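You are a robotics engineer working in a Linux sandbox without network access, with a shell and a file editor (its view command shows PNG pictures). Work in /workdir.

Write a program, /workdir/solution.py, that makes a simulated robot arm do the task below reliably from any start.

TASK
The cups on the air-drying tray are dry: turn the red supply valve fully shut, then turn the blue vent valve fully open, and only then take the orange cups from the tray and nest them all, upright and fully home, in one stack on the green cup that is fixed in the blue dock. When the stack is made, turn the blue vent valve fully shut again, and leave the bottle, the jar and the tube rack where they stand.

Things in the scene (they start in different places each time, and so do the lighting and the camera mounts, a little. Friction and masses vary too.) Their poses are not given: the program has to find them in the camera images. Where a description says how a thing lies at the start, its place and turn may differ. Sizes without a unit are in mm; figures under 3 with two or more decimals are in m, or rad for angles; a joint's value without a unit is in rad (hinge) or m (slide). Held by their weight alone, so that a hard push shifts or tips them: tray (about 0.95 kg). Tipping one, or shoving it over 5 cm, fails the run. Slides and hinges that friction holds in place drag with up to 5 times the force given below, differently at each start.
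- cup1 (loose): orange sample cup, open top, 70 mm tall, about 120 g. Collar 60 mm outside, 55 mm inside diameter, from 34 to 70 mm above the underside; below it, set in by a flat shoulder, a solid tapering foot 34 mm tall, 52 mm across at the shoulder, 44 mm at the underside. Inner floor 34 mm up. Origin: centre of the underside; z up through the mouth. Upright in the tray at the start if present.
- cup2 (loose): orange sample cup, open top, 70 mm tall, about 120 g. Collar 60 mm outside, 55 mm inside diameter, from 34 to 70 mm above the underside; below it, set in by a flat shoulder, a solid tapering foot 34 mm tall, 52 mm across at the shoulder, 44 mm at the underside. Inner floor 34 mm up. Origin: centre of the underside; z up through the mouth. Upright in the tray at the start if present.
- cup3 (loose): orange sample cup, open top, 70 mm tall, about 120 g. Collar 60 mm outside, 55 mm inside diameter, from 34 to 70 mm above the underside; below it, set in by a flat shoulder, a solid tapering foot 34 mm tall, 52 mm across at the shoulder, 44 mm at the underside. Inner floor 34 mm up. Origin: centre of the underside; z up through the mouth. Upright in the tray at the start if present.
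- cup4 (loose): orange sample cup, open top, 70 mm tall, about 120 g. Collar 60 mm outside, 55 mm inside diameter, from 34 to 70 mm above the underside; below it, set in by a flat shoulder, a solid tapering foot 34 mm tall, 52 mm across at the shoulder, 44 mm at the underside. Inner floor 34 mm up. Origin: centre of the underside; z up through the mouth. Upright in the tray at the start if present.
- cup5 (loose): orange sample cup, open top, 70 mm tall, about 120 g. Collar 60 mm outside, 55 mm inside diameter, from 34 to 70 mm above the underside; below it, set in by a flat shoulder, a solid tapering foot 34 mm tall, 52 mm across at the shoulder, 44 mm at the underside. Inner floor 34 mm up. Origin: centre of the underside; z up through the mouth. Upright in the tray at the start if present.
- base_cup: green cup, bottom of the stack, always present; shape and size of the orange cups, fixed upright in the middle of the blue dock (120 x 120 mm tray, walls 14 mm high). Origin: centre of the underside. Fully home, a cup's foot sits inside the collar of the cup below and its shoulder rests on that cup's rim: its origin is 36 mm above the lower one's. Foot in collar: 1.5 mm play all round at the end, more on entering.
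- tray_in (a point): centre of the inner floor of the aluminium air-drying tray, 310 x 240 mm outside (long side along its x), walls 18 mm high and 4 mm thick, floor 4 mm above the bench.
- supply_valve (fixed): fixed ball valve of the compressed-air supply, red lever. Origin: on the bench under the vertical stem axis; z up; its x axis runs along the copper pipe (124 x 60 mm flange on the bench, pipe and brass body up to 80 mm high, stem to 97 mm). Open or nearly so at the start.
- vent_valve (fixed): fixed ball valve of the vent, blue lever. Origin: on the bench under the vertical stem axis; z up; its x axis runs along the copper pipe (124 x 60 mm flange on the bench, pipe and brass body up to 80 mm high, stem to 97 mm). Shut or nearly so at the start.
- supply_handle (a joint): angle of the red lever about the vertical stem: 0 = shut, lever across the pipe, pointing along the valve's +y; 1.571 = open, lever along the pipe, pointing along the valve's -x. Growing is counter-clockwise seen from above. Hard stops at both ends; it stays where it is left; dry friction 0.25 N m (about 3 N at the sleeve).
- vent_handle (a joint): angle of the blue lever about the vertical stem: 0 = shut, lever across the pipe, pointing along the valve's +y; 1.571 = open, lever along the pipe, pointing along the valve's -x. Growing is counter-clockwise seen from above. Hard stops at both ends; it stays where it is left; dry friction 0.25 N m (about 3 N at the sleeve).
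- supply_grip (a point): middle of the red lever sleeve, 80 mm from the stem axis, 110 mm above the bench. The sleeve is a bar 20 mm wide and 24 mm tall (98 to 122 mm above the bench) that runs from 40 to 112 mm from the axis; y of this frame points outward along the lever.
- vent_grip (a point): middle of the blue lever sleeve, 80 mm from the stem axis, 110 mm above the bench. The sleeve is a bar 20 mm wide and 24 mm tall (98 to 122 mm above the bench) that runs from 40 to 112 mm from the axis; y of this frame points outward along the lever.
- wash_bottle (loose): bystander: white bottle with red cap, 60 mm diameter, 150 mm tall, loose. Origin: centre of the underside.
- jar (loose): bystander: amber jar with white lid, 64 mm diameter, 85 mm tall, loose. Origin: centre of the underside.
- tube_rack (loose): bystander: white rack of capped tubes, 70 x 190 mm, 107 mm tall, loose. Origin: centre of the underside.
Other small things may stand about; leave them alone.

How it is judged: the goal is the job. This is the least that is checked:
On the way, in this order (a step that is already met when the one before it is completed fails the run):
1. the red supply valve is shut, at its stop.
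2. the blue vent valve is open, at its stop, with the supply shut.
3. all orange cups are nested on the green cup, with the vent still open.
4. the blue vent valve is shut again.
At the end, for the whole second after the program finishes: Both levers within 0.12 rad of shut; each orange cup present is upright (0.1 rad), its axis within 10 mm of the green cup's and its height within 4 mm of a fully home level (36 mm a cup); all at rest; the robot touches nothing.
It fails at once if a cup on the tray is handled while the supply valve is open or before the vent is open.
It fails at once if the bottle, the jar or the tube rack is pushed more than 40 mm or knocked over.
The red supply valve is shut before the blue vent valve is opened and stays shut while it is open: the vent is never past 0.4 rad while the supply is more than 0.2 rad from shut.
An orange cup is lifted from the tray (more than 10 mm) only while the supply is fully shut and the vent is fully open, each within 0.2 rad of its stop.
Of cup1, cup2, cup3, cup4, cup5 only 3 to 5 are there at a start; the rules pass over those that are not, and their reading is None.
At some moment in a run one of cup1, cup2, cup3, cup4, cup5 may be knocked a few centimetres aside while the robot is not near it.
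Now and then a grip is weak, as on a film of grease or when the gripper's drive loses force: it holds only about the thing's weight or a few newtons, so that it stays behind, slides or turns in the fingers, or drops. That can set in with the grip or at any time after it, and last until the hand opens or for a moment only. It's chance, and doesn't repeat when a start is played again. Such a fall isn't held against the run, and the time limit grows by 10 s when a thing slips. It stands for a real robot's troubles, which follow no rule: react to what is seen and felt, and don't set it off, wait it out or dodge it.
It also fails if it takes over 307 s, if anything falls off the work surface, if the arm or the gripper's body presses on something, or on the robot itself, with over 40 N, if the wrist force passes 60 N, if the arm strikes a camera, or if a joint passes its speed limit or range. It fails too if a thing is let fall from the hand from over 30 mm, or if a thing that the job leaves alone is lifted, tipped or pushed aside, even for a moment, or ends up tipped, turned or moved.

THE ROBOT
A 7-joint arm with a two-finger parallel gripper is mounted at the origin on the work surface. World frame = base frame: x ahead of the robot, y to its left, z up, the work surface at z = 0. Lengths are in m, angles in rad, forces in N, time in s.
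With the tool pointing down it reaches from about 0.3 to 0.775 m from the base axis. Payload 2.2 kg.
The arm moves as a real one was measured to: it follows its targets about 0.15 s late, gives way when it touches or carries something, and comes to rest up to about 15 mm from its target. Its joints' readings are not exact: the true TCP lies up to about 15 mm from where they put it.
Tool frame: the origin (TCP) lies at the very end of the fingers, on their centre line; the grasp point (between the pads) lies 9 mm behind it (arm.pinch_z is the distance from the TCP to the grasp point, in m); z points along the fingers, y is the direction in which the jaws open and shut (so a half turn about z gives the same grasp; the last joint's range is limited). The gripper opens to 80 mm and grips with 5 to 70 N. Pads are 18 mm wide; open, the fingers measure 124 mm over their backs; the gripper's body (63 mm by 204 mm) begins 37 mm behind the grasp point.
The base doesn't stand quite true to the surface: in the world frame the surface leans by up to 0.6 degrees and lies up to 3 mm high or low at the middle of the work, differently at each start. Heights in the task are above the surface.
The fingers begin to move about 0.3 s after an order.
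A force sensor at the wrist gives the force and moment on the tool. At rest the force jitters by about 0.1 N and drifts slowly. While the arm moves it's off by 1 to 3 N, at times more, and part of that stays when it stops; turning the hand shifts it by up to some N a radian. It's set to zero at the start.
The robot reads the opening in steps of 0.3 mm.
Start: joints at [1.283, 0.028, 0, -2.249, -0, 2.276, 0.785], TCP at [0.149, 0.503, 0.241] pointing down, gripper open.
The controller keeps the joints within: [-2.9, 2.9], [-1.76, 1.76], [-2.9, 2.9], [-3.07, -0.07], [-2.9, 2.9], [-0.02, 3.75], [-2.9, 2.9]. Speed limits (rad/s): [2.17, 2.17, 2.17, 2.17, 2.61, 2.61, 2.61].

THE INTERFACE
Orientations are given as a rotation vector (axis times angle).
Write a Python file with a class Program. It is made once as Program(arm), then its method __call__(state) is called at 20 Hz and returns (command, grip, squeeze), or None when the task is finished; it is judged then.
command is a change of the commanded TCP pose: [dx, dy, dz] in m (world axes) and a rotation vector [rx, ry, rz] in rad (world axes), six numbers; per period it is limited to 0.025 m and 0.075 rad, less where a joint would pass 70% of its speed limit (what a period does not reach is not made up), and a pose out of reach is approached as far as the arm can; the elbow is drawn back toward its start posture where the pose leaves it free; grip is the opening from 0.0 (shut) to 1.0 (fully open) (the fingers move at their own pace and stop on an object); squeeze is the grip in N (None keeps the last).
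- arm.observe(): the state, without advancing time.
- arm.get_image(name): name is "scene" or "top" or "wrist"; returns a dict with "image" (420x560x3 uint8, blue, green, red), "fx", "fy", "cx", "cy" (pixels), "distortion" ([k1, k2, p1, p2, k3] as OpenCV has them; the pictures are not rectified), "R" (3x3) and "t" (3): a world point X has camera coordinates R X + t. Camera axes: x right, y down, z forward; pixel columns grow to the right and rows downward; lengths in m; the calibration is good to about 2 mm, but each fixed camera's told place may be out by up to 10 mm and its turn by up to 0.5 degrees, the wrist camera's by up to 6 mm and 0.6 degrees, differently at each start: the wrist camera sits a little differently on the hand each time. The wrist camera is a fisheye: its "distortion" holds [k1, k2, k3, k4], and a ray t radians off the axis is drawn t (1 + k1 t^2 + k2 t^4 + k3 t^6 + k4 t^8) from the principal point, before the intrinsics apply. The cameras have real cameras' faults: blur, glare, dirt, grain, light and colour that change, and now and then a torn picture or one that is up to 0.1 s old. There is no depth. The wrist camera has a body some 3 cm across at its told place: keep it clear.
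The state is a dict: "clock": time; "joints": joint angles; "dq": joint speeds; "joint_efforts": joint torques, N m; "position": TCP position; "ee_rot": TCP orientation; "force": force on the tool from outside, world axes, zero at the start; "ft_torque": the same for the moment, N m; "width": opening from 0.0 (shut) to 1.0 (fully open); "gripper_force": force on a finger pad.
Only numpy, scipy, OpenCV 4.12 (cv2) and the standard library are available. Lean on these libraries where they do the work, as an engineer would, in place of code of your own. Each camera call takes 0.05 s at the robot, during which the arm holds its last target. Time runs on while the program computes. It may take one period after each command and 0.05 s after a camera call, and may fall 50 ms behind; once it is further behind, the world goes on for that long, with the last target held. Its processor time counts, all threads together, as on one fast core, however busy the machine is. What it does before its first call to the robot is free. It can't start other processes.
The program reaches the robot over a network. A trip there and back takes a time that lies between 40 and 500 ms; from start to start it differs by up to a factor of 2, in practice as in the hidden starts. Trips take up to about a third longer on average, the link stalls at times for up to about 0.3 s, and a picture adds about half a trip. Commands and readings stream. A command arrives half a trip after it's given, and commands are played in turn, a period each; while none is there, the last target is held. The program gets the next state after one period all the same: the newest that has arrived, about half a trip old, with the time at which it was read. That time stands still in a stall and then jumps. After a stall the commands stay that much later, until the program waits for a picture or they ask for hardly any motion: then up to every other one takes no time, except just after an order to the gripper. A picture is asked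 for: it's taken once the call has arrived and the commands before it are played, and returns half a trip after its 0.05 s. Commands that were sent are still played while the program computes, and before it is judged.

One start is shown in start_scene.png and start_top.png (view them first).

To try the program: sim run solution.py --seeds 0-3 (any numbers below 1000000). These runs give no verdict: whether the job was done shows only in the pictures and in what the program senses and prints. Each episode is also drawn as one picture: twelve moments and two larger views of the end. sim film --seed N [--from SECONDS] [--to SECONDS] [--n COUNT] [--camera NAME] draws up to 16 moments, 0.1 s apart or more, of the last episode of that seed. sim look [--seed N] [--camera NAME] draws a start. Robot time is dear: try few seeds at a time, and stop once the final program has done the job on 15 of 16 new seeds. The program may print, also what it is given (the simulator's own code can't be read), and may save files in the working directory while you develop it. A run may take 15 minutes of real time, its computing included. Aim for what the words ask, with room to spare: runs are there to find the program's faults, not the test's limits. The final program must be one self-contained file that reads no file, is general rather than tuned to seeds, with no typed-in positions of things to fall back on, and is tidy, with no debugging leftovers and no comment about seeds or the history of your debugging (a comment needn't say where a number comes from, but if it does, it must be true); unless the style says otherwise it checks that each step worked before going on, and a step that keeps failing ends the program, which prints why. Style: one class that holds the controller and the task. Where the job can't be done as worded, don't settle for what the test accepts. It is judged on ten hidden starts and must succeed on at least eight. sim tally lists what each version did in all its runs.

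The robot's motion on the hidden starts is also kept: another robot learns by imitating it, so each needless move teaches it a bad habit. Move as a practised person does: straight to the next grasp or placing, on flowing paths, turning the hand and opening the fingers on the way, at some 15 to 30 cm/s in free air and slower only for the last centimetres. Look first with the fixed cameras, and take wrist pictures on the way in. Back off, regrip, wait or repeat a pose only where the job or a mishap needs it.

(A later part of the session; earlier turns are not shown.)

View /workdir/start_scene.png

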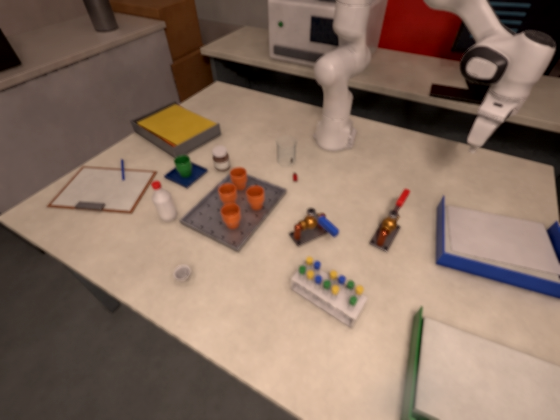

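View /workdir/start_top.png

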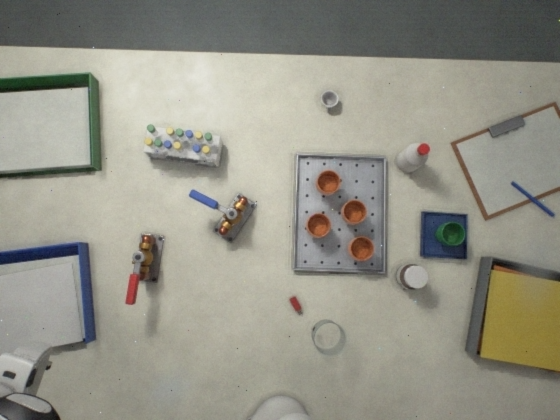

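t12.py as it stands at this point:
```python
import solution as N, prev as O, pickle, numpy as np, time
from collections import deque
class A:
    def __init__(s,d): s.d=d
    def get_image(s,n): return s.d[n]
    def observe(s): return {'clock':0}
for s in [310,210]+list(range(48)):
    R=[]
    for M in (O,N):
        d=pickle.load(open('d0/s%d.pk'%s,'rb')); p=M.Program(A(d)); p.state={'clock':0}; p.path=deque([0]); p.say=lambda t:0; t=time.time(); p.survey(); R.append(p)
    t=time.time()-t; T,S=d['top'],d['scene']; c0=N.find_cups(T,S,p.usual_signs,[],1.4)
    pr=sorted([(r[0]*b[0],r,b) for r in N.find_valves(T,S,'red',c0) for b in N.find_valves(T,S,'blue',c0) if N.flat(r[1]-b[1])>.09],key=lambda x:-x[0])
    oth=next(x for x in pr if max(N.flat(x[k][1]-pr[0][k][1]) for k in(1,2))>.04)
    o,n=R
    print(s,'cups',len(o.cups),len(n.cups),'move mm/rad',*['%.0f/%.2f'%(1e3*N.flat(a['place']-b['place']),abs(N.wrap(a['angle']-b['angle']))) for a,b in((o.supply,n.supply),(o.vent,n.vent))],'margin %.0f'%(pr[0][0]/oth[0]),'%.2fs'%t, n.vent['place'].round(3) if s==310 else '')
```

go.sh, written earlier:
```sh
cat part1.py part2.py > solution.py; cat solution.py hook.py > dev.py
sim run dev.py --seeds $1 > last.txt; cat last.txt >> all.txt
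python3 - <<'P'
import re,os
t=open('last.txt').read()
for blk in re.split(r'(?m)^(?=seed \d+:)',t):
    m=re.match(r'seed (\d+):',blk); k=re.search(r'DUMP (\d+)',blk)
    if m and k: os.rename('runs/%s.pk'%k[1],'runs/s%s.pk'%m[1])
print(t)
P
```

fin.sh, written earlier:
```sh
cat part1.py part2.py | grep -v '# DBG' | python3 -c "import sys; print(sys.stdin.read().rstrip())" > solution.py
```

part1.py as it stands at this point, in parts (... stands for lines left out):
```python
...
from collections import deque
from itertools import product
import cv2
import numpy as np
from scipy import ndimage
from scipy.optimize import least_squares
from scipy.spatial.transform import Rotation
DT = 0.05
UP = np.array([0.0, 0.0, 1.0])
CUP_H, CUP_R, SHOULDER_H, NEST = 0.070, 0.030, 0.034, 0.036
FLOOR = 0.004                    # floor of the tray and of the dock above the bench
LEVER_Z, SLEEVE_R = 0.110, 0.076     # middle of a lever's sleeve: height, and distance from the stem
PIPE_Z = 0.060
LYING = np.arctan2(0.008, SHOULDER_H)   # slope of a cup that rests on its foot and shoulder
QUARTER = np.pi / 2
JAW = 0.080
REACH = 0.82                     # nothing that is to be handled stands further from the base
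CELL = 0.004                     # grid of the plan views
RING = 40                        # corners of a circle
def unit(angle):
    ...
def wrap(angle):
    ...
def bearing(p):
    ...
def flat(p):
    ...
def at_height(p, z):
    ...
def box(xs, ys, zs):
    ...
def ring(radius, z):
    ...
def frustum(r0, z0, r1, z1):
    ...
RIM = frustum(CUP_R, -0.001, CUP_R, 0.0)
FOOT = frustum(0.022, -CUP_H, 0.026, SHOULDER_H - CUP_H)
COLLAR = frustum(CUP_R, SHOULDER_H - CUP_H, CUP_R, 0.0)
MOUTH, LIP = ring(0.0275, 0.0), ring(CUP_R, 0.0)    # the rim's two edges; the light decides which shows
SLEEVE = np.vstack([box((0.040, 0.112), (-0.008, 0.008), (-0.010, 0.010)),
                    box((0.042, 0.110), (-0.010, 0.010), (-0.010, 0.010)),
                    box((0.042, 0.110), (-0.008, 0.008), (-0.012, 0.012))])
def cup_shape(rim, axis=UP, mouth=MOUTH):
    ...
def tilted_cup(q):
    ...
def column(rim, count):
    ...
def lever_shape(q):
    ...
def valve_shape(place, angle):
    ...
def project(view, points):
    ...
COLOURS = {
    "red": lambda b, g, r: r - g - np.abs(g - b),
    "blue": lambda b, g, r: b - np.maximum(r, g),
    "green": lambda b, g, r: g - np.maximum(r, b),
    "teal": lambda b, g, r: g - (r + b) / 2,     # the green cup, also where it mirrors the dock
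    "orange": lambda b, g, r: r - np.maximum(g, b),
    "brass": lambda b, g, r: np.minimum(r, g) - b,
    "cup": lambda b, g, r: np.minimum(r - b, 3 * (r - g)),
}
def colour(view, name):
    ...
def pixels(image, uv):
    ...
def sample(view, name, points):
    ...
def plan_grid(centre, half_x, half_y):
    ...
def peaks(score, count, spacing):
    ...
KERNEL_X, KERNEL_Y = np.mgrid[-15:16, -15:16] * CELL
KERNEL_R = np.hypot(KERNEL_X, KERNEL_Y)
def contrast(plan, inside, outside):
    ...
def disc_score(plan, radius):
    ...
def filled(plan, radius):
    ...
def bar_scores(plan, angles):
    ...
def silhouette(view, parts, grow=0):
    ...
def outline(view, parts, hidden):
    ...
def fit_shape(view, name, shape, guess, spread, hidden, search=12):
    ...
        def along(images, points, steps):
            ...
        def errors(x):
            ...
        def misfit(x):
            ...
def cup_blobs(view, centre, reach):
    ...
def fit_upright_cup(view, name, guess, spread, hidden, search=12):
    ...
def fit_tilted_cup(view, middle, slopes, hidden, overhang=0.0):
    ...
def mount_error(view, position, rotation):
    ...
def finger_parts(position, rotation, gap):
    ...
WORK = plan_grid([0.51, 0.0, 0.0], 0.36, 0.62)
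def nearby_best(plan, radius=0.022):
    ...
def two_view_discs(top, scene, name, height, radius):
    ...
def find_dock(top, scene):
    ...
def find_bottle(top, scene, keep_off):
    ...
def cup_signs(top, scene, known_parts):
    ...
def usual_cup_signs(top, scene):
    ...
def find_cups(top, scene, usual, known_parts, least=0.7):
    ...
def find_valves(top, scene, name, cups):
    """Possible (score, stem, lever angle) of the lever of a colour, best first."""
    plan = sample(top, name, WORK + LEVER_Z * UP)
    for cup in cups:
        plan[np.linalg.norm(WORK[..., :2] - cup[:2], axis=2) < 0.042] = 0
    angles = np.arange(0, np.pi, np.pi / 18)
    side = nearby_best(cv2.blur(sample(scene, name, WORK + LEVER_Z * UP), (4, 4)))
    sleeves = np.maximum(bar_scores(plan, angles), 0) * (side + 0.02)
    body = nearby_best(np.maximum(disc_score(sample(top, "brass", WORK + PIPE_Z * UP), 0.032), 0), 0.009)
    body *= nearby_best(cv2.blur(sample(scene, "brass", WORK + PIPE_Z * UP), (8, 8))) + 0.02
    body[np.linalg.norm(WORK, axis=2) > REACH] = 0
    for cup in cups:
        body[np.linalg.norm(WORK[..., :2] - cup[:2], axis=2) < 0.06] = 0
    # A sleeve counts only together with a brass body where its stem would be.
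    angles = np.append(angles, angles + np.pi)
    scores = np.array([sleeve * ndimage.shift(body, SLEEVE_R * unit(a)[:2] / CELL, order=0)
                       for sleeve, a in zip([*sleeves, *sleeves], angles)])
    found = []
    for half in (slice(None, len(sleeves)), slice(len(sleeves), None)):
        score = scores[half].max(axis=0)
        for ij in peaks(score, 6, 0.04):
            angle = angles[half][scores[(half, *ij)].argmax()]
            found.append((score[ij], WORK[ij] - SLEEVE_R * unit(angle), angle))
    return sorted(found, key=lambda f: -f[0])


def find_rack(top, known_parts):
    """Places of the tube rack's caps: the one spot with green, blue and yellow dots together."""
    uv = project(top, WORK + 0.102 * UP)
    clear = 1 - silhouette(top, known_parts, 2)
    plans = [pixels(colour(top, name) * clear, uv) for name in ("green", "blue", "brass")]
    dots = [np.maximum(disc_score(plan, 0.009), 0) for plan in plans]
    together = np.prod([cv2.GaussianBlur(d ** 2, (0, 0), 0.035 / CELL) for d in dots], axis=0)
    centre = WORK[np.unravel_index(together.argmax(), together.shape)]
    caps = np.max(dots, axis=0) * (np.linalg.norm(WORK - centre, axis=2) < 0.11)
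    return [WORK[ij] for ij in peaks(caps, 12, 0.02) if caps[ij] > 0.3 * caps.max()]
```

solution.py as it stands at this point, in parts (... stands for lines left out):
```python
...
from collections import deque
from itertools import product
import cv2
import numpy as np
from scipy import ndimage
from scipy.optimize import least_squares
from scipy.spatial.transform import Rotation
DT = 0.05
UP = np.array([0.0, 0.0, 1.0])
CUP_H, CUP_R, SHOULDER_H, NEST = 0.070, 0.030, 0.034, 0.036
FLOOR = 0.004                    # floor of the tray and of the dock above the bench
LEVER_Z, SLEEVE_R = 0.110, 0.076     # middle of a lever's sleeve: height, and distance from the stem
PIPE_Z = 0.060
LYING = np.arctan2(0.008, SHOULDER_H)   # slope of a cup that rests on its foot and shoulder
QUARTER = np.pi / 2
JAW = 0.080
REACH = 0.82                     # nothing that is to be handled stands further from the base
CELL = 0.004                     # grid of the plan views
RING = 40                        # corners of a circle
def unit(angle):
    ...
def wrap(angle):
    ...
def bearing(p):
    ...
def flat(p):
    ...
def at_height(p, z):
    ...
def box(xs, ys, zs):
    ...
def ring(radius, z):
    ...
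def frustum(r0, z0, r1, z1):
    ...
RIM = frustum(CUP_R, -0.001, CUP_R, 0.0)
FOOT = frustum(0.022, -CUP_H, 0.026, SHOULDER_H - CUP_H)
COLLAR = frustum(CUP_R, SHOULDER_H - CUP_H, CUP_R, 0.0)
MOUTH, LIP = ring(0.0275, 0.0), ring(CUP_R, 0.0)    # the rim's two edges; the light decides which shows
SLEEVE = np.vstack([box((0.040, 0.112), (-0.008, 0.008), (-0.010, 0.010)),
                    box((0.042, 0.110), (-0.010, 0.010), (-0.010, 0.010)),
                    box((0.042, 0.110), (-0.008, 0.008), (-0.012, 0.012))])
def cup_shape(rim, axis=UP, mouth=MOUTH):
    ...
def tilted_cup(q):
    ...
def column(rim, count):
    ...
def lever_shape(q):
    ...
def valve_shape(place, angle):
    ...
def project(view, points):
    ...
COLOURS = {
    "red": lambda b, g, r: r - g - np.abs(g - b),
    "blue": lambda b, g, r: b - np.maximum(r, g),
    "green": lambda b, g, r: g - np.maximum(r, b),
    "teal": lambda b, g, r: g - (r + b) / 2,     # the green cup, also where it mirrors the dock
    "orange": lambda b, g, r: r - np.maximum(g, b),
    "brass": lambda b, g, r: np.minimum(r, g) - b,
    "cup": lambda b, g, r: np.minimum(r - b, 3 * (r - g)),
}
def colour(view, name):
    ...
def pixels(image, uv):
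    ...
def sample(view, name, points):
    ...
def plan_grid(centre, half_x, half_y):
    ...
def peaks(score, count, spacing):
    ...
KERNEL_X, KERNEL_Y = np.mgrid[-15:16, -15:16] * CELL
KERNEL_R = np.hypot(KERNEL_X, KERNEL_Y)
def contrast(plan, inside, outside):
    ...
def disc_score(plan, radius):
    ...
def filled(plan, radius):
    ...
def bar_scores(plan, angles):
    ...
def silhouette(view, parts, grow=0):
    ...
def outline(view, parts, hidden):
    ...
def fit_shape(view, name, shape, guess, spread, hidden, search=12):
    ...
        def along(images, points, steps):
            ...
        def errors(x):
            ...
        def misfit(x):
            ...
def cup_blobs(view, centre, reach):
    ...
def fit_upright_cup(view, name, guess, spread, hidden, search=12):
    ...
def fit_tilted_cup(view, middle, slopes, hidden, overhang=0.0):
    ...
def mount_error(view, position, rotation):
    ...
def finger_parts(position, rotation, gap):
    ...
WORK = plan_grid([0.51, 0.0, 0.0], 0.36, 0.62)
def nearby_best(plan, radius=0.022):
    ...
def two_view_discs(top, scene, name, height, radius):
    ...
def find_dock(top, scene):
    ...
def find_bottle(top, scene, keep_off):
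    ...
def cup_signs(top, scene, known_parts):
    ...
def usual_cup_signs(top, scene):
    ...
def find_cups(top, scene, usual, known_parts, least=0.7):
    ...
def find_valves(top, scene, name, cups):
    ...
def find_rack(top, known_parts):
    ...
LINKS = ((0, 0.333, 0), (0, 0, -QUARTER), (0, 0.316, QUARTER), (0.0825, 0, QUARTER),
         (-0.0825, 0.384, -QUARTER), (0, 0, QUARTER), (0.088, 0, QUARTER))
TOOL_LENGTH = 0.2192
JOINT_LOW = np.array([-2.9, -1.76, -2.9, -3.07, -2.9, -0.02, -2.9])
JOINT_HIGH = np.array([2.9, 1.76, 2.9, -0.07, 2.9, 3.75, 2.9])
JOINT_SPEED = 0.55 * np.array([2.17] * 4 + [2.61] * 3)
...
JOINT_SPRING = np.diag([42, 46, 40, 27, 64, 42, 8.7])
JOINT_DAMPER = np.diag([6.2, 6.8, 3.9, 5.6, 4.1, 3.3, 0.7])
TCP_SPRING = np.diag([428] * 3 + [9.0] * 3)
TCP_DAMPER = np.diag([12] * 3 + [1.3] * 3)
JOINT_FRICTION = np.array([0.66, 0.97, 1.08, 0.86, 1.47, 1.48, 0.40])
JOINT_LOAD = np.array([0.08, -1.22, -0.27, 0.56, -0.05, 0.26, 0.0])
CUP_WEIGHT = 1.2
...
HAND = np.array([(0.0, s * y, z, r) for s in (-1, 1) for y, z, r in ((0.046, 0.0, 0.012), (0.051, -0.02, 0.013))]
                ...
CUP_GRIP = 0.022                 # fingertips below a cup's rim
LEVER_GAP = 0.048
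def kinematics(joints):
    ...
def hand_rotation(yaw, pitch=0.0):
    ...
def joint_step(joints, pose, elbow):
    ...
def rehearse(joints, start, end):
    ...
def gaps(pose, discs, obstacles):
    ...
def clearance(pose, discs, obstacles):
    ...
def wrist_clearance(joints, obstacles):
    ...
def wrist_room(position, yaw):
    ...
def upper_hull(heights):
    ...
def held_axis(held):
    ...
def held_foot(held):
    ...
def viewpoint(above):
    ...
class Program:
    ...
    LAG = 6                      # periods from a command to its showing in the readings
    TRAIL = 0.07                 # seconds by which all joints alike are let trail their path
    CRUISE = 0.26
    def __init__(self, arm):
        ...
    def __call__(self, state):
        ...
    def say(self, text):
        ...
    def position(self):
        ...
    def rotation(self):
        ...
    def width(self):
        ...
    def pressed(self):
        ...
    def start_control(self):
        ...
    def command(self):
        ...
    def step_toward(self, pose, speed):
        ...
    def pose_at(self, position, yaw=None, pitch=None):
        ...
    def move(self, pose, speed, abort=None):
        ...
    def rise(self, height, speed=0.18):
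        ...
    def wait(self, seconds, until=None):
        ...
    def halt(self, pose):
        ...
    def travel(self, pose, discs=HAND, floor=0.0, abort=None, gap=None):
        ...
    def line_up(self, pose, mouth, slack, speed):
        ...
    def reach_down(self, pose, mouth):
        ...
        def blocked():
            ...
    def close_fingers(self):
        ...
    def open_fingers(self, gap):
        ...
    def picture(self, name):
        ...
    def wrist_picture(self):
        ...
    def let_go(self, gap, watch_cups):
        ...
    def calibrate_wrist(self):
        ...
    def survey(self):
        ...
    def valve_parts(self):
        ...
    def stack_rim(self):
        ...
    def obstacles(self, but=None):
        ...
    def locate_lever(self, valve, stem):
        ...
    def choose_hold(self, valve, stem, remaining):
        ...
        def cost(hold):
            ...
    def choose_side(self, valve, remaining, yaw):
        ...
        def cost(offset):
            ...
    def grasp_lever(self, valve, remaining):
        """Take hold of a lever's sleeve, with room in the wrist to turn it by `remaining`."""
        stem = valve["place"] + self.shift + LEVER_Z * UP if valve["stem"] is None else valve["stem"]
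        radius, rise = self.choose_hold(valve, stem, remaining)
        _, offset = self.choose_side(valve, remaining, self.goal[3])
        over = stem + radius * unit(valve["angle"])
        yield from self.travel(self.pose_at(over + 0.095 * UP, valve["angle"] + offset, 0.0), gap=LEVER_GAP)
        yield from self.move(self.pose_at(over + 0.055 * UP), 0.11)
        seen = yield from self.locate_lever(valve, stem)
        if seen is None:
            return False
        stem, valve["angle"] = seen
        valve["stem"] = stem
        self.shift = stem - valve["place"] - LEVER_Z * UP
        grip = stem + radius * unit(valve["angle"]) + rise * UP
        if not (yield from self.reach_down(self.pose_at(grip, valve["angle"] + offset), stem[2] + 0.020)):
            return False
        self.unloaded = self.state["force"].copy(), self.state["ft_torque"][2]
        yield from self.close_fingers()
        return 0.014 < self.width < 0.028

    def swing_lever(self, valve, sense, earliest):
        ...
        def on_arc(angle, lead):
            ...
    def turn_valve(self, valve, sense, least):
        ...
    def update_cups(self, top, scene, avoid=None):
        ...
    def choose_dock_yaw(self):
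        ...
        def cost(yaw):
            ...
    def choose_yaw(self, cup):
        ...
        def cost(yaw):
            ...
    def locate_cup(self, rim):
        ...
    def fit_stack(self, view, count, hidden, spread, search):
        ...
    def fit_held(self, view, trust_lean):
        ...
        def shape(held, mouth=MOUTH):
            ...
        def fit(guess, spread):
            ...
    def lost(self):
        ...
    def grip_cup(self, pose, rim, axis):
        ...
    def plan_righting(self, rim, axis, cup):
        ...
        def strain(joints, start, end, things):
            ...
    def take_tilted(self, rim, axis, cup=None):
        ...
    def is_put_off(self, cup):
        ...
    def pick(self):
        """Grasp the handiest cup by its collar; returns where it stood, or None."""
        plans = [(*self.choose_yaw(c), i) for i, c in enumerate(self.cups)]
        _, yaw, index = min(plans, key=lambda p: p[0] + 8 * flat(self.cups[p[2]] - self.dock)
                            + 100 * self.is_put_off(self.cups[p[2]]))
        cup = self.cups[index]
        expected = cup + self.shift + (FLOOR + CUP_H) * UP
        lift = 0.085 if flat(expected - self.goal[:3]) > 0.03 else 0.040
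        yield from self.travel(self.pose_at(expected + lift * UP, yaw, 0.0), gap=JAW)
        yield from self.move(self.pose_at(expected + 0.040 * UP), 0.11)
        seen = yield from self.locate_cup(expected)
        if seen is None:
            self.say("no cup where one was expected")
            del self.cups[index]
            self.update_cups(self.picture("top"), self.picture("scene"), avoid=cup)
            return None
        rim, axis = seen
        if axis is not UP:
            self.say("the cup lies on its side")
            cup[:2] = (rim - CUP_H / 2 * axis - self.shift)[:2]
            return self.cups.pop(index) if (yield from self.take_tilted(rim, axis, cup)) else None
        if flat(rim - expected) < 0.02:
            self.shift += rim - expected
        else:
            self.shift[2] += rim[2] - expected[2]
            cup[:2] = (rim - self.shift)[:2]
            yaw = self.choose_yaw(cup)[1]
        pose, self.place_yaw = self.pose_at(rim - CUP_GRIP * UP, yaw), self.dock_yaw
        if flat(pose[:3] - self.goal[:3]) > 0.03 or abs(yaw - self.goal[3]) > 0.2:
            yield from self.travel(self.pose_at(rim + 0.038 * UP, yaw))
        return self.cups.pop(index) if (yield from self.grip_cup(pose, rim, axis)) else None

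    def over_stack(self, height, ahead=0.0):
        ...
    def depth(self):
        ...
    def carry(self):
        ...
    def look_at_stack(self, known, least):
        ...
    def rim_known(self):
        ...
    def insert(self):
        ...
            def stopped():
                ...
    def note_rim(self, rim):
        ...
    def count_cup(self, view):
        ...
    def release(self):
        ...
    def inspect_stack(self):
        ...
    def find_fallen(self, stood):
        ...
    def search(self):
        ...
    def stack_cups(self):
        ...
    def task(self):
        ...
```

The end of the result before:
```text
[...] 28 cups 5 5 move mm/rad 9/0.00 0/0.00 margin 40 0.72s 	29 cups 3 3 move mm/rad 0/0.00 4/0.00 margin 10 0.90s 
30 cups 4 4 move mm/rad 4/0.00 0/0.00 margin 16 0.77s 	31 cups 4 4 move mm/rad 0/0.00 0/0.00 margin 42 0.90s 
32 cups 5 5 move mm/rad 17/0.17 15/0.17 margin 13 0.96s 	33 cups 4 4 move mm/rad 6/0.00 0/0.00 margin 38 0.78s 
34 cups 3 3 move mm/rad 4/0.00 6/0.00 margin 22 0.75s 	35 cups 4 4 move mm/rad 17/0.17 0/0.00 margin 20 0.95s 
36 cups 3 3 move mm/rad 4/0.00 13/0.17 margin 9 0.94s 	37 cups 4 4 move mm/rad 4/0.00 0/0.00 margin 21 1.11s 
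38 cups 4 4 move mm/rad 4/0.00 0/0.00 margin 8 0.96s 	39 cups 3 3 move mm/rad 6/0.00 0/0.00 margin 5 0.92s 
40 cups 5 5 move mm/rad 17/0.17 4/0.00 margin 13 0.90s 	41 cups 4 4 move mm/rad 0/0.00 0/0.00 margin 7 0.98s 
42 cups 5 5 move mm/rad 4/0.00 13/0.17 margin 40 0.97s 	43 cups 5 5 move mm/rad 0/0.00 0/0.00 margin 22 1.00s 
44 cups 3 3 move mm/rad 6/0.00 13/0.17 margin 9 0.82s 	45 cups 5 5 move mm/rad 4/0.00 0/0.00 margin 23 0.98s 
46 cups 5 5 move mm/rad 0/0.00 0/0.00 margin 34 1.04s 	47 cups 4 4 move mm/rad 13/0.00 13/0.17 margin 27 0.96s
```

```bash
cd /workdir && python3 - <<'P'
s=open('part1.py').read()
a=s.index("    body = nearby_best(np.maximum(disc_score(sample(top, \"brass\""); b=s.index("def find_rack")
s=s[:a]+'''    # A valve's body is narrow: the top-hat takes out broad yellow things.
    brass = cv2.morphologyEx(sample(top, "brass", WORK + PIPE_Z * UP), cv2.MORPH_TOPHAT,
                             (KERNEL_R < 0.026).astype(np.uint8))
    body = nearby_best(np.maximum(disc_score(brass, 0.032), 0), 0.013)
    body *= nearby_best(cv2.blur(sample(scene, "brass", WORK + PIPE_Z * UP), (8, 8))) + 0.02
    body[np.linalg.norm(WORK, axis=2) > REACH] = 0
    for cup in cups:
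        body[np.linalg.norm(WORK[..., :2] - cup[:2], axis=2) < 0.06] = 0
    found = []
    for directions in (angles, angles + np.pi):
        # A sleeve counts only together with a body where its stem would be.
        scores = sleeves * [ndimage.shift(body, SLEEVE_R * unit(a)[:2] / CELL, order=0) for a in directions]
        for i, j in peaks(scores.max(axis=0), 6, 0.04):
            k = scores[:, i, j].argmax()
            turn = max((-1, 0, 1), key=lambda d: sleeves[(k + d) % len(angles), i, j])
            angle = directions[k] + turn * angles[1]
            found.append((scores[k, i, j], WORK[i, j] - SLEEVE_R * unit(angle), angle))
    return sorted(found, key=lambda f: -f[0])


'''+s[b:]
open('part1.py','w').write(s)
P
bash fin.sh; python3 t12.py | paste - -
```

```text
310 cups 4 4 move mm/rad 0/0.00 369/1.75 margin 36 1.06s [0.455 0.393 0.   ]	210 cups 5 5 move mm/rad 0/0.00 0/0.00 margin 15 0.89s 
0 cups 3 3 move mm/rad 8/0.00 4/0.00 margin 15 1.00s 	1 cups 4 4 move mm/rad 6/0.00 0/0.00 margin 5 0.97s 
2 cups 4 4 move mm/rad 0/0.00 0/0.00 margin 21 0.90s 	3 cups 4 4 move mm/rad 0/0.00 0/0.00 margin 36 0.82s 
4 cups 5 5 move mm/rad 0/0.00 0/0.00 margin 19 1.00s 	5 cups 3 3 move mm/rad 4/0.00 4/0.00 margin 20 0.79s 
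6 cups 5 5 move mm/rad 0/0.00 0/0.00 margin 5 0.99s 	7 cups 3 3 move mm/rad 4/0.00 6/0.00 margin 56 0.86s 
8 cups 4 4 move mm/rad 152/3.14 409/0.70 margin 1 0.97s 	9 cups 4 4 move mm/rad 710/1.40 0/0.00 margin 1 0.85s 
10 cups 4 4 move mm/rad 6/0.00 4/0.00 margin 13 0.70s 	11 cups 3 3 move mm/rad 0/0.00 0/0.00 margin 17 0.82s 
12 cups 5 5 move mm/rad 6/0.00 4/0.00 margin 8 0.78s 	13 cups 4 4 move mm/rad 0/0.00 0/0.00 margin 15 0.84s 
14 cups 5 5 move mm/rad 0/0.00 0/0.00 margin 239 0.71s 	15 cups 3 3 move mm/rad 4/0.00 4/0.00 margin 25 0.85s 
16 cups 4 4 move mm/rad 4/0.00 0/0.00 margin 30 0.98s 	17 cups 5 5 move mm/rad 0/0.00 0/0.00 margin 17 1.03s 
18 cups 4 4 move mm/rad 0/0.00 4/0.00 margin 92 0.97s 	19 cups 4 4 move mm/rad 0/0.00 0/0.00 margin 18 0.99s 
20 cups 3 3 move mm/rad 0/0.00 0/0.00 margin 41 2.22s 	21 cups 4 4 move mm/rad 0/0.00 0/0.00 margin 15 0.99s 
22 cups 3 3 move mm/rad 0/0.00 0/0.00 margin 30 0.84s 	23 cups 4 4 move mm/rad 6/0.00 17/0.17 margin 32 0.79s 
24 cups 5 5 move mm/rad 0/0.00 0/0.00 margin 52 0.75s 	25 cups 4 4 move mm/rad 0/0.00 0/0.00 margin 50 0.91s 
26 cups 4 4 move mm/rad 0/0.00 4/0.00 margin 18 0.81s 	27 cups 3 3 move mm/rad 6/0.00 0/0.00 margin 9 0.78s 
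28 cups 5 5 move mm/rad 14/0.17 0/0.00 margin 50 1.01s 	29 cups 3 3 move mm/rad 0/0.00 4/0.00 margin 13 0.95s 
30 cups 4 4 move mm/rad 4/0.00 4/0.00 margin 15 0.96s 	31 cups 4 4 move mm/rad 0/0.00 4/0.00 margin 43 0.92s 
32 cups 5 5 move mm/rad 0/0.00 0/0.00 margin 13 1.09s 	33 cups 4 4 move mm/rad 0/0.00 0/0.00 margin 38 0.83s 
34 cups 3 3 move mm/rad 4/0.00 4/0.00 margin 23 1.00s 	35 cups 4 4 move mm/rad 17/0.17 6/0.00 margin 20 1.04s 
36 cups 3 3 move mm/rad 0/0.00 0/0.00 margin 9 0.87s 	37 cups 4 4 move mm/rad 0/0.00 0/0.00 margin 18 0.89s 
38 cups 4 4 move mm/rad 0/0.00 0/0.00 margin 16 0.94s 	39 cups 3 3 move mm/rad 6/0.00 0/0.00 margin 36 0.95s 
40 cups 5 5 move mm/rad 0/0.00 4/0.00 margin 12 1.00s 	41 cups 4 4 move mm/rad 12/0.00 0/0.00 margin 20 0.89s 
42 cups 5 5 move mm/rad 4/0.00 0/0.00 margin 39 1.09s 	43 cups 5 5 move mm/rad 0/0.00 0/0.00 margin 23 0.91s 
44 cups 3 3 move mm/rad 6/0.00 0/0.00 margin 8 0.88s 	45 cups 5 5 move mm/rad 4/0.00 0/0.00 margin 32 0.99s 
46 cups 5 5 move mm/rad 0/0.00 0/0.00 margin 34 0.99s 	47 cups 4 4 move mm/rad 12/0.00 0/0.00 margin 36 0.98s
```

```bash
cd /workdir && cat > t13.py <<'P'
from solution import *
import pickle
np.set_printoptions(precision=3,suppress=True,linewidth=200)
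out=[]
for s in (8,9,1):
    d=pickle.load(open('d0/s%d.pk'%s,'rb')); T,S=d['top'],d['scene']
    cups=find_cups(T,S,usual_cup_signs(T,S),[],1.4)
    for n in('red','blue'): print(s,n,[('%.1e'%a,b[:2],round(float(c),1)) for a,b,c in find_valves(T,S,n,cups)[:4]])
    f=lambda P,k:cv2.cvtColor(cv2.resize(np.clip(P[::-1,::-1]*k,0,255).astype(np.uint8),(496,288)),8)
    im=np.dstack([pixels(T['image'][...,c].astype(np.float32),project(T,WORK+.06*UP)) for c in range(3)]); im=cv2.resize(np.clip(im[::-1,::-1]*150/np.median(im),0,255).astype(np.uint8),(496,288))
    out.append(np.hstack([im,f(sample(T,'brass',WORK+.06*UP),1200),f(sample(S,'brass',WORK+.06*UP),1200),f(sample(T,'red',WORK+.11*UP),800)]))
cv2.imwrite('m.png',np.vstack(out))
P
python3 t13.py
```

View /workdir/m.png

```text
8 red [('4.0e-03', array([0.398, 0.204]), 0.0), ('3.4e-03', array([0.398, 0.204]), 6.3), ('1.1e-04', array([0.543, 0.206]), 0.3), ('6.9e-05', array([ 0.692, -0.435]), 1.2)]
8 blue [('2.4e-03', array([0.369, 0.213]), 1.4), ('1.3e-04', array([0.776, 0.254]), 2.1), ('1.0e-04', array([0.766, 0.316]), 4.7), ('9.8e-05', array([0.743, 0.319]), 4.5)]
9 red [('6.6e-05', array([0.483, 0.333]), 6.1), ('2.5e-05', array([0.486, 0.32 ]), 0.0), ('3.8e-06', array([ 0.74 , -0.362]), 2.1), ('3.4e-06', array([0.439, 0.318]), 0.3)]
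9 blue [('1.2e-04', array([0.453, 0.361]), 1.4), ('6.1e-06', array([0.776, 0.231]), 0.7), ('5.8e-06', array([0.408, 0.401]), 1.2), ('4.7e-06', array([0.764, 0.245]), 1.2)]
1 red [('1.1e-03', array([0.656, 0.13 ]), 2.6), ('2.0e-04', array([0.665, 0.169]), 3.3), ('3.2e-05', array([ 0.71 , -0.424]), 1.6), ('1.4e-05', array([0.443, 0.282]), 0.3)]
1 blue [('4.4e-04', array([0.444, 0.293]), 1.9), ('4.5e-05', array([0.751, 0.222]), 2.3), ('4.2e-05', array([0.744, 0.302]), 4.2), ('3.7e-05', array([0.66 , 0.158]), 1.0)]
```

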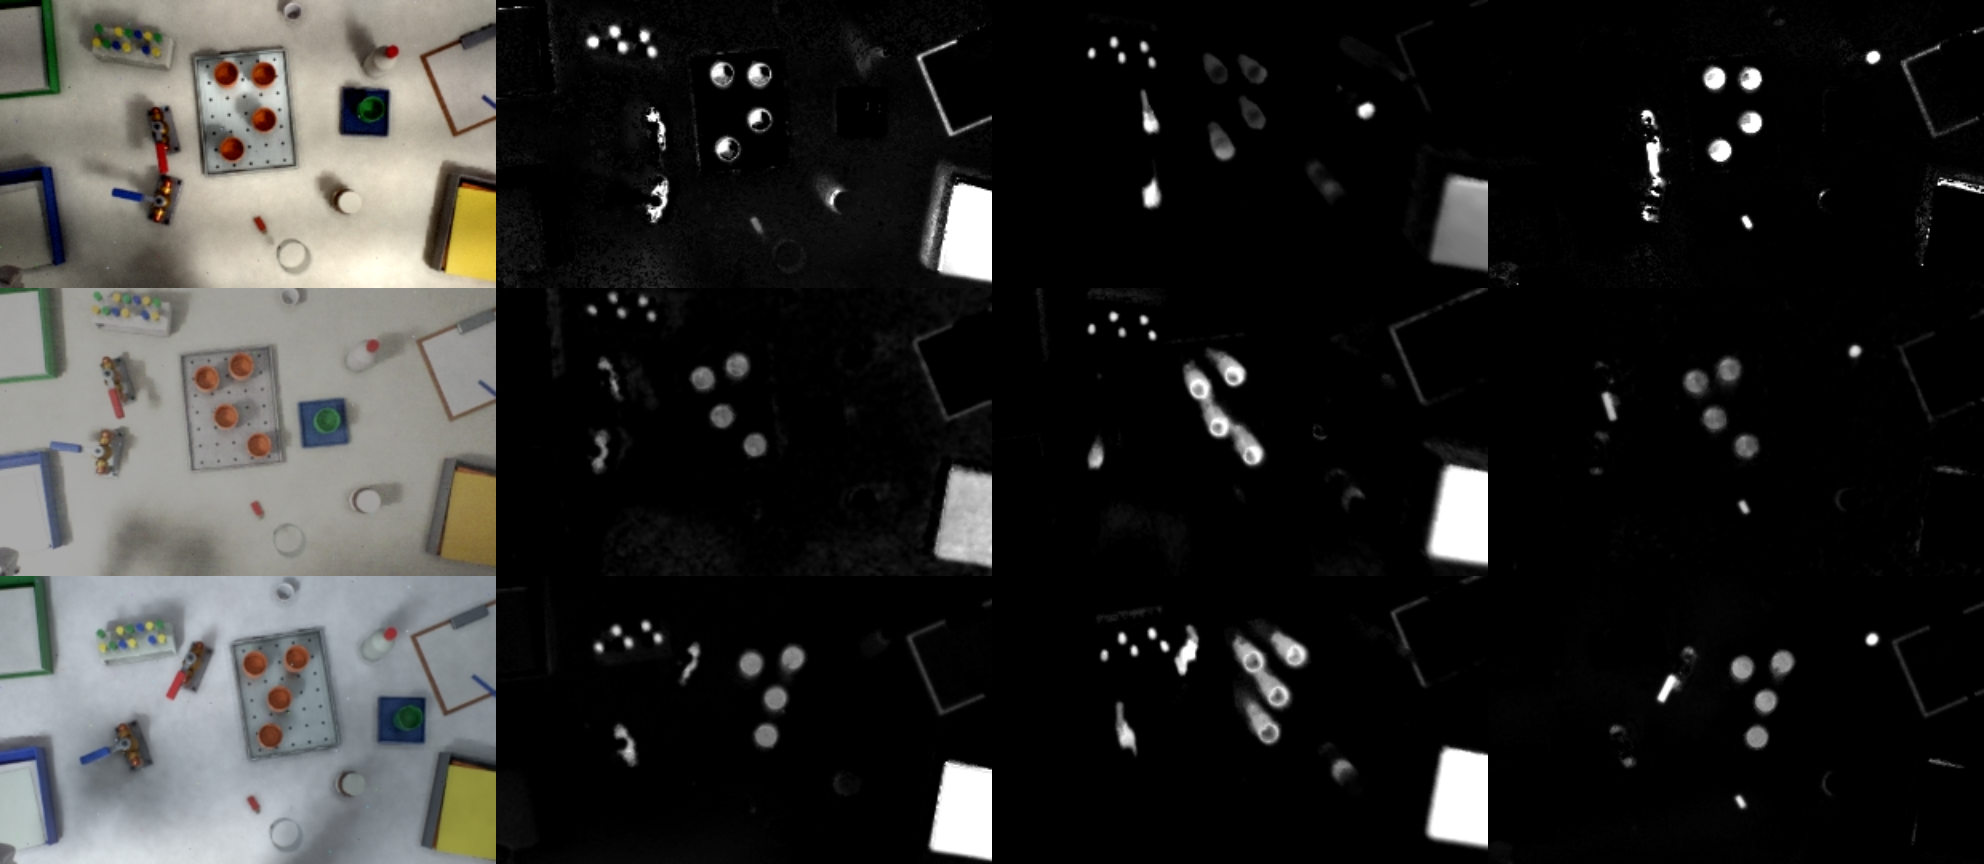

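```bash
cd /workdir && python3 - <<'P'
s=open('part1.py').read()
a=s.index("    found = []\n    for directions in"); b=s.index("def find_rack")
s=s[:a]+'''    # A body counts only together with a sleeve a lever's length away.
    directions = np.append(angles, angles + np.pi)
    arms = np.round([SLEEVE_R * unit(a)[:2] / CELL for a in directions]).astype(int)
    scores = np.array([ndimage.shift(sleeves[k % len(angles)], -arm, order=0) for k, arm in enumerate(arms)])
    scores *= np.sqrt(np.maximum(body, 0))
    found = []
    for ij in peaks(scores.max(axis=0), 8, 0.06):
        k = scores[(slice(None), *ij)].argmax()
        found.append((scores[(k, *ij)], WORK[ij].copy(), directions[k]))
    return found


'''+s[b:]
open('part1.py','w').write(s)
P
bash fin.sh; python3 t12.py | paste - -
```

```text
310 cups 4 4 move mm/rad 2/0.00 371/1.75 margin 26 1.05s [0.454 0.396 0.   ]	210 cups 5 5 move mm/rad 11/0.17 2/0.00 margin 11 0.83s 
0 cups 3 3 move mm/rad 13/0.17 13/0.17 margin 7 0.85s 	1 cups 4 4 move mm/rad 3/0.00 2/0.00 margin 6 1.04s 
2 cups 4 4 move mm/rad 2/0.00 13/0.17 margin 9 0.90s 	3 cups 4 4 move mm/rad 2/0.00 0/0.00 margin 14 0.95s 
4 cups 5 5 move mm/rad 2/0.00 0/0.00 margin 9 0.97s 	5 cups 3 3 move mm/rad 4/0.00 16/0.17 margin 8 0.97s 
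6 cups 5 5 move mm/rad 2/0.00 0/0.00 margin 3 0.92s 	7 cups 3 3 move mm/rad 2/0.00 15/0.17 margin 20 0.91s 
8 cups 4 4 move mm/rad 12/0.17 2/0.00 margin 10 0.98s 	9 cups 4 4 move mm/rad 7/0.00 2/0.00 margin 4 0.96s 
10 cups 4 4 move mm/rad 8/0.00 3/0.00 margin 10 0.96s 	11 cups 3 3 move mm/rad 2/0.00 2/0.00 margin 9 1.15s 
12 cups 5 5 move mm/rad 5/0.00 5/0.00 margin 7 0.91s 	13 cups 4 4 move mm/rad 2/0.00 2/0.00 margin 5 0.96s 
14 cups 5 5 move mm/rad 2/0.00 3/0.00 margin 10 0.94s 	15 cups 3 3 move mm/rad 5/0.00 5/0.00 margin 13 0.86s 
16 cups 4 4 move mm/rad 0/0.00 12/0.17 margin 10 0.91s 	17 cups 5 5 move mm/rad 2/0.00 0/0.00 margin 6 0.85s 
18 cups 4 4 move mm/rad 2/0.00 3/0.00 margin 6 0.88s 	19 cups 4 4 move mm/rad 2/0.00 14/0.17 margin 24 1.03s 
20 cups 3 3 move mm/rad 2/0.00 0/0.00 margin 20 2.15s 	21 cups 4 4 move mm/rad 2/0.00 2/0.00 margin 6 1.00s 
22 cups 3 3 move mm/rad 2/0.00 15/0.17 margin 25 0.75s 	23 cups 4 4 move mm/rad 3/0.00 19/0.17 margin 12 0.85s 
24 cups 5 5 move mm/rad 2/0.00 2/0.00 margin 18 0.83s 	25 cups 4 4 move mm/rad 12/0.17 2/0.00 margin 16 1.14s 
26 cups 4 4 move mm/rad 2/0.00 3/0.00 margin 7 0.82s 	27 cups 3 3 move mm/rad 6/0.00 3/0.00 margin 8 0.87s 
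28 cups 5 5 move mm/rad 5/0.00 2/0.00 margin 19 0.84s 	29 cups 3 3 move mm/rad 2/0.00 5/0.00 margin 9 0.94s 
30 cups 4 4 move mm/rad 5/0.00 4/0.00 margin 9 1.13s 	31 cups 4 4 move mm/rad 2/0.00 0/0.00 margin 16 1.00s 
32 cups 5 5 move mm/rad 2/0.00 5/0.00 margin 4 0.80s 	33 cups 4 4 move mm/rad 2/0.00 0/0.00 margin 10 0.80s 
34 cups 3 3 move mm/rad 2/0.00 2/0.00 margin 13 0.95s 	35 cups 4 4 move mm/rad 16/0.17 0/0.00 margin 10 0.90s 
36 cups 3 3 move mm/rad 12/0.17 11/0.17 margin 5 0.97s 	37 cups 4 4 move mm/rad 2/0.00 0/0.00 margin 9 0.97s 
38 cups 4 4 move mm/rad 2/0.00 15/0.17 margin 9 0.88s 	39 cups 3 3 move mm/rad 3/0.00 2/0.00 margin 22 0.76s 
40 cups 5 5 move mm/rad 11/0.17 2/0.00 margin 5 0.87s 	41 cups 4 4 move mm/rad 4/0.00 2/0.00 margin 9 0.80s 
42 cups 5 5 move mm/rad 2/0.00 15/0.17 margin 13 0.86s 	43 cups 5 5 move mm/rad 3/0.00 2/0.00 margin 5 0.95s 
44 cups 3 3 move mm/rad 6/0.00 0/0.00 margin 6 0.77s 	45 cups 5 5 move mm/rad 5/0.00 2/0.00 margin 16 0.87s 
46 cups 5 5 move mm/rad 0/0.00 2/0.00 margin 7 0.89s 	47 cups 4 4 move mm/rad 13/0.17 2/0.00 margin 14 0.95s
```

```bash
cd /workdir && python3 - <<'P'
s=open('part2.py').read()
a='''        stem, valve["angle"] = seen
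        valve["stem"] = stem
'''
assert s.count(a)==1
s=s.replace(a,'''        stem, angle = seen
        if valve["stem"] is None:
            # The fixed cameras place the sleeve's middle better than its direction.
            valve["place"] = valve["place"] + SLEEVE_R * (unit(valve["angle"]) - unit(angle))
        valve["stem"], valve["angle"] = stem, angle
''')
open('part2.py','w').write(s)
P
bash go.sh 310,43 "" | grep -v "enter off\|seat\|grip 0\|is nested\|held \|placed" | cut -c1-130; bash fin.sh
```

```text
seed 310: ran (59.58 s, 0.76 s of it while the program computed)
  peaks (forces smoothed over 0.04 s; joint_speed as a share of its limit): {'wrist_N': 15.85, 'joint_speed': 0.54}
  printed:
       0.5 s  4 cups on the tray
       3.3 s  lever fit [0.6418 0.2796 0.1045 2.7789] [-0.0002 -0.0084 -0.0055] 1.00
       7.1 s  turned 1.40 drag 12.7 24.8 felt True r 0.073
       7.8 s  after: [-0.0079  0.0011  0.0024] 1.299 hand 1.376 share 0.82
       7.8 s  supply valve shut: at its stop after 1.48 rad
       9.7 s  lever fit [0.4704 0.3815 0.1046 1.9768] [ 0.0162 -0.0071  0.0001] 0.76
      13.1 s  turned 1.39 drag 13.5 23.4 felt True r 0.078
      13.9 s  after: [0.0045 0.0082 0.003 ] 3.442 hand 3.363 share 0.95
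      13.9 s  vent valve open: at its stop after 1.46 rad
      16.9 s  cup fit [ 0.5168 -0.1243  0.0763] [-0.0087  0.0193  0.0077] 0.92
      20.7 s  stack fit [ 0.5347 -0.3805  0.0801] [-0.0109  0.019   0.0038] 0.94
      25.1 s  cup fit [ 0.6084 -0.0892  0.0776] [-0.0052  0.0143  0.0013] 0.86
      28.8 s  stack fit [ 0.5325 -0.3795  0.1179] [-0.0023 -0.0007 -0.0001] 0.93
      33.8 s  cup fit [ 0.5282 -0.0301  0.0769] [-0.0001 -0.0008 -0.0007] 0.92
      37.5 s  stack fit [ 0.5306 -0.378   0.1539] [-0.002  -0.0007 -0.0002] 0.87
      42.6 s  cup fit [ 0.6943 -0.0156  0.0793] [-0.002  -0.0015  0.0025] 0.95
      46.6 s  stack fit [ 0.5294 -0.3756  0.1894] [-0.0023 -0.0005 -0.0002] 0.97
      53.0 s  lever fit [0.4775 0.3867 0.1031 3.4356] [ 0.0071  0.0052 -0.0015] 0.98
      56.5 s  turned 1.50 drag 13.0 23.9 felt True r 0.086
      57.3 s  after: [-0.0102 -0.008  -0.0045] 1.854 hand 1.938 share 0.92
      57.3 s  vent valve shut: at its stop after 1.58 rad
      58.2 s  done: 4 cups nested, both valves shut
    DUMP 22513963
seed 43: ran (66.06 s, 0.94 s of it while the program computed)
  peaks (forces smoothed over 0.04 s; joint_speed as a share of its limit): {'wrist_N': 13.5, 'joint_speed': 0.45}
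  printed:
       0.4 s  5 cups on the tray
       3.7 s  lever fit [0.6944 0.1925 0.1138 2.7059] [ 0.0124 -0.0075  0.0038] 0.93
       7.4 s  turned 1.43 drag 16.6 27.5 felt True r 0.059
       8.1 s  after: [-0.0046  0.0021  0.0029] 1.210 hand 1.275 share 0.99
       8.1 s  supply valve shut: at its stop after 1.50 rad
      10.3 s  lever fit [0.4779 0.3709 0.1133 1.847 ] [-0.0013  0.0003 -0.0005] 1.00
      14.0 s  turned 1.53 drag 9.1 18.5 felt True r 0.081
      14.7 s  after: [0.0027 0.0032 0.0009] 3.401 hand 3.374 share 1.00
      14.7 s  vent valve open: at its stop after 1.55 rad
      17.6 s  cup fit [ 0.5154 -0.1248  0.0833] [-0.0118  0.0066  0.006 ] 0.94
      20.7 s  stack fit [ 0.55   -0.3101  0.083 ] [-0.0015 -0.0013 -0.0003] 1.00
      24.8 s  cup fit [ 0.6816 -0.0831  0.0862] [-0.0018 -0.0064  0.003 ] 0.91
      28.1 s  stack fit [ 0.5478 -0.3094  0.1201] [-0.0019 -0.0011 -0.0002] 1.00
      32.6 s  cup fit [ 0.604  -0.0229  0.0836] [ 0.0064  0.0002 -0.0026] 0.99
      36.2 s  stack fit [ 0.5471 -0.3095  0.156 ] [-0.0019 -0.001  -0.0002] 1.00
      41.0 s  cup fit [ 0.496  -0.0098  0.0814] [-0.      0.0011 -0.0022] 1.00
      44.8 s  stack fit [ 0.5468 -0.3083  0.192 ] [-0.002  -0.001  -0.0002] 1.00
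      49.3 s  cup fit [0.7147 0.0143 0.0856] [-0.0053  0.0001  0.0042] 0.99
      53.2 s  stack fit [ 0.5454 -0.3082  0.2281] [-0.0021 -0.0013 -0.0003] 0.97
      59.3 s  lever fit [0.482  0.3728 0.1108 3.4115] [ 0.004   0.0019 -0.0025] 1.00
      63.0 s  turned 1.52 drag 9.3 20.4 felt True r 0.087
      63.7 s  after: [-0.0055 -0.0016  0.002 ] 1.848 hand 1.894 share 0.76
      63.7 s  vent valve shut: at its stop after 1.56 rad
      64.7 s  done: 5 cups nested, both valves shut
    DUMP 11221471
seed 43 drawn, picture: /workdir/pics/film_102_43.png
seed 310 drawn, picture: /workdir/pics/film_102_310.png
2 run
```

```bash
cd /workdir && python3 - <<'P'
s=open('part2.py').read()
a='''        if flat(rim - expected) < 0.02:
'''
assert s.count(a)==1
s=s.replace(a,'''        # A small difference is the fixed cameras' error; a larger one means the cup has moved.
        if flat(rim - expected) < (0.02 if self.stacked else 0.03):
''')
open('part2.py','w').write(s)
P
bash fin.sh; awk 'length>120{print FNR": "length}' solution.py; grep -n -i "seed\|DBG\|open(\|pickle" solution.py; md5sum solution.py; sim run solution.py --seeds 400-405 | tee final3.txt | grep -v "is nested\|printed\|drawn"
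```

```text
8ee68b19c6a86bc292d03a44d06c017c  solution.py
seed 400: ran (66.68 s, 2.16 s of it while the program computed)
  peaks (forces smoothed over 0.04 s; joint_speed as a share of its limit): {'wrist_N': 20.36, 'joint_speed': 0.56}
       0.4 s  5 cups on the tray
       8.2 s  supply valve shut: at its stop after 1.54 rad
      14.2 s  vent valve open: at its stop after 1.54 rad
      64.5 s  vent valve shut: at its stop after 1.57 rad
      65.3 s  done: 5 cups nested, both valves shut
seed 401: ran (52.08 s, 1.67 s of it while the program computed)
  peaks (forces smoothed over 0.04 s; joint_speed as a share of its limit): {'wrist_N': 20.4, 'joint_speed': 0.56}
       0.5 s  3 cups on the tray
       8.0 s  supply valve shut: at its stop after 1.54 rad
      14.3 s  vent valve open: at its stop after 1.34 rad
      46.0 s  the vent lever stands after 1.41 rad and may not be at its stop
      49.9 s  vent valve shut: at its stop after 1.55 rad
      50.7 s  done: 3 cups nested, both valves shut
seed 402: ran (58.81 s, 0.98 s of it while the program computed)
  peaks (forces smoothed over 0.04 s; joint_speed as a share of its limit): {'wrist_N': 16.5, 'joint_speed': 0.57}
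       0.5 s  4 cups on the tray
       8.5 s  supply valve shut: at its stop after 1.52 rad
      14.5 s  vent valve open: at its stop after 1.56 rad
      56.6 s  vent valve shut: at its stop after 1.57 rad
      57.4 s  done: 4 cups nested, both valves shut
seed 403: ran (66.48 s, 1.28 s of it while the program computed)
  peaks (forces smoothed over 0.04 s; joint_speed as a share of its limit): {'wrist_N': 15.5, 'joint_speed': 0.56}
       0.4 s  5 cups on the tray
       8.6 s  supply valve shut: at its stop after 1.46 rad
      14.4 s  vent valve open: at its stop after 1.54 rad
      64.2 s  vent valve shut: at its stop after 1.57 rad
      65.1 s  done: 5 cups nested, both valves shut
seed 404: ran (70.34 s, 1.46 s of it while the program computed)
  peaks (forces smoothed over 0.04 s; joint_speed as a share of its limit): {'wrist_N': 29.38, 'joint_speed': 0.57}
       0.6 s  5 cups on the tray
       8.8 s  supply valve shut: at its stop after 1.41 rad
      15.7 s  vent valve open: at its stop after 1.56 rad
      68.1 s  vent valve shut: at its stop after 1.55 rad
      68.9 s  done: 5 cups nested, both valves shut
seed 405: ran (66.94 s, 0.96 s of it while the program computed)
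  peaks (forces smoothed over 0.04 s; joint_speed as a share of its limit): {'wrist_N': 16.04, 'joint_speed': 0.57}
       0.6 s  5 cups on the tray
       8.4 s  supply valve shut: at its stop after 1.44 rad
      14.3 s  vent valve open: at its stop after 1.47 rad
      64.7 s  vent valve shut: at its stop after 1.55 rad
      65.5 s  done: 5 cups nested, both valves shut
6 run
```

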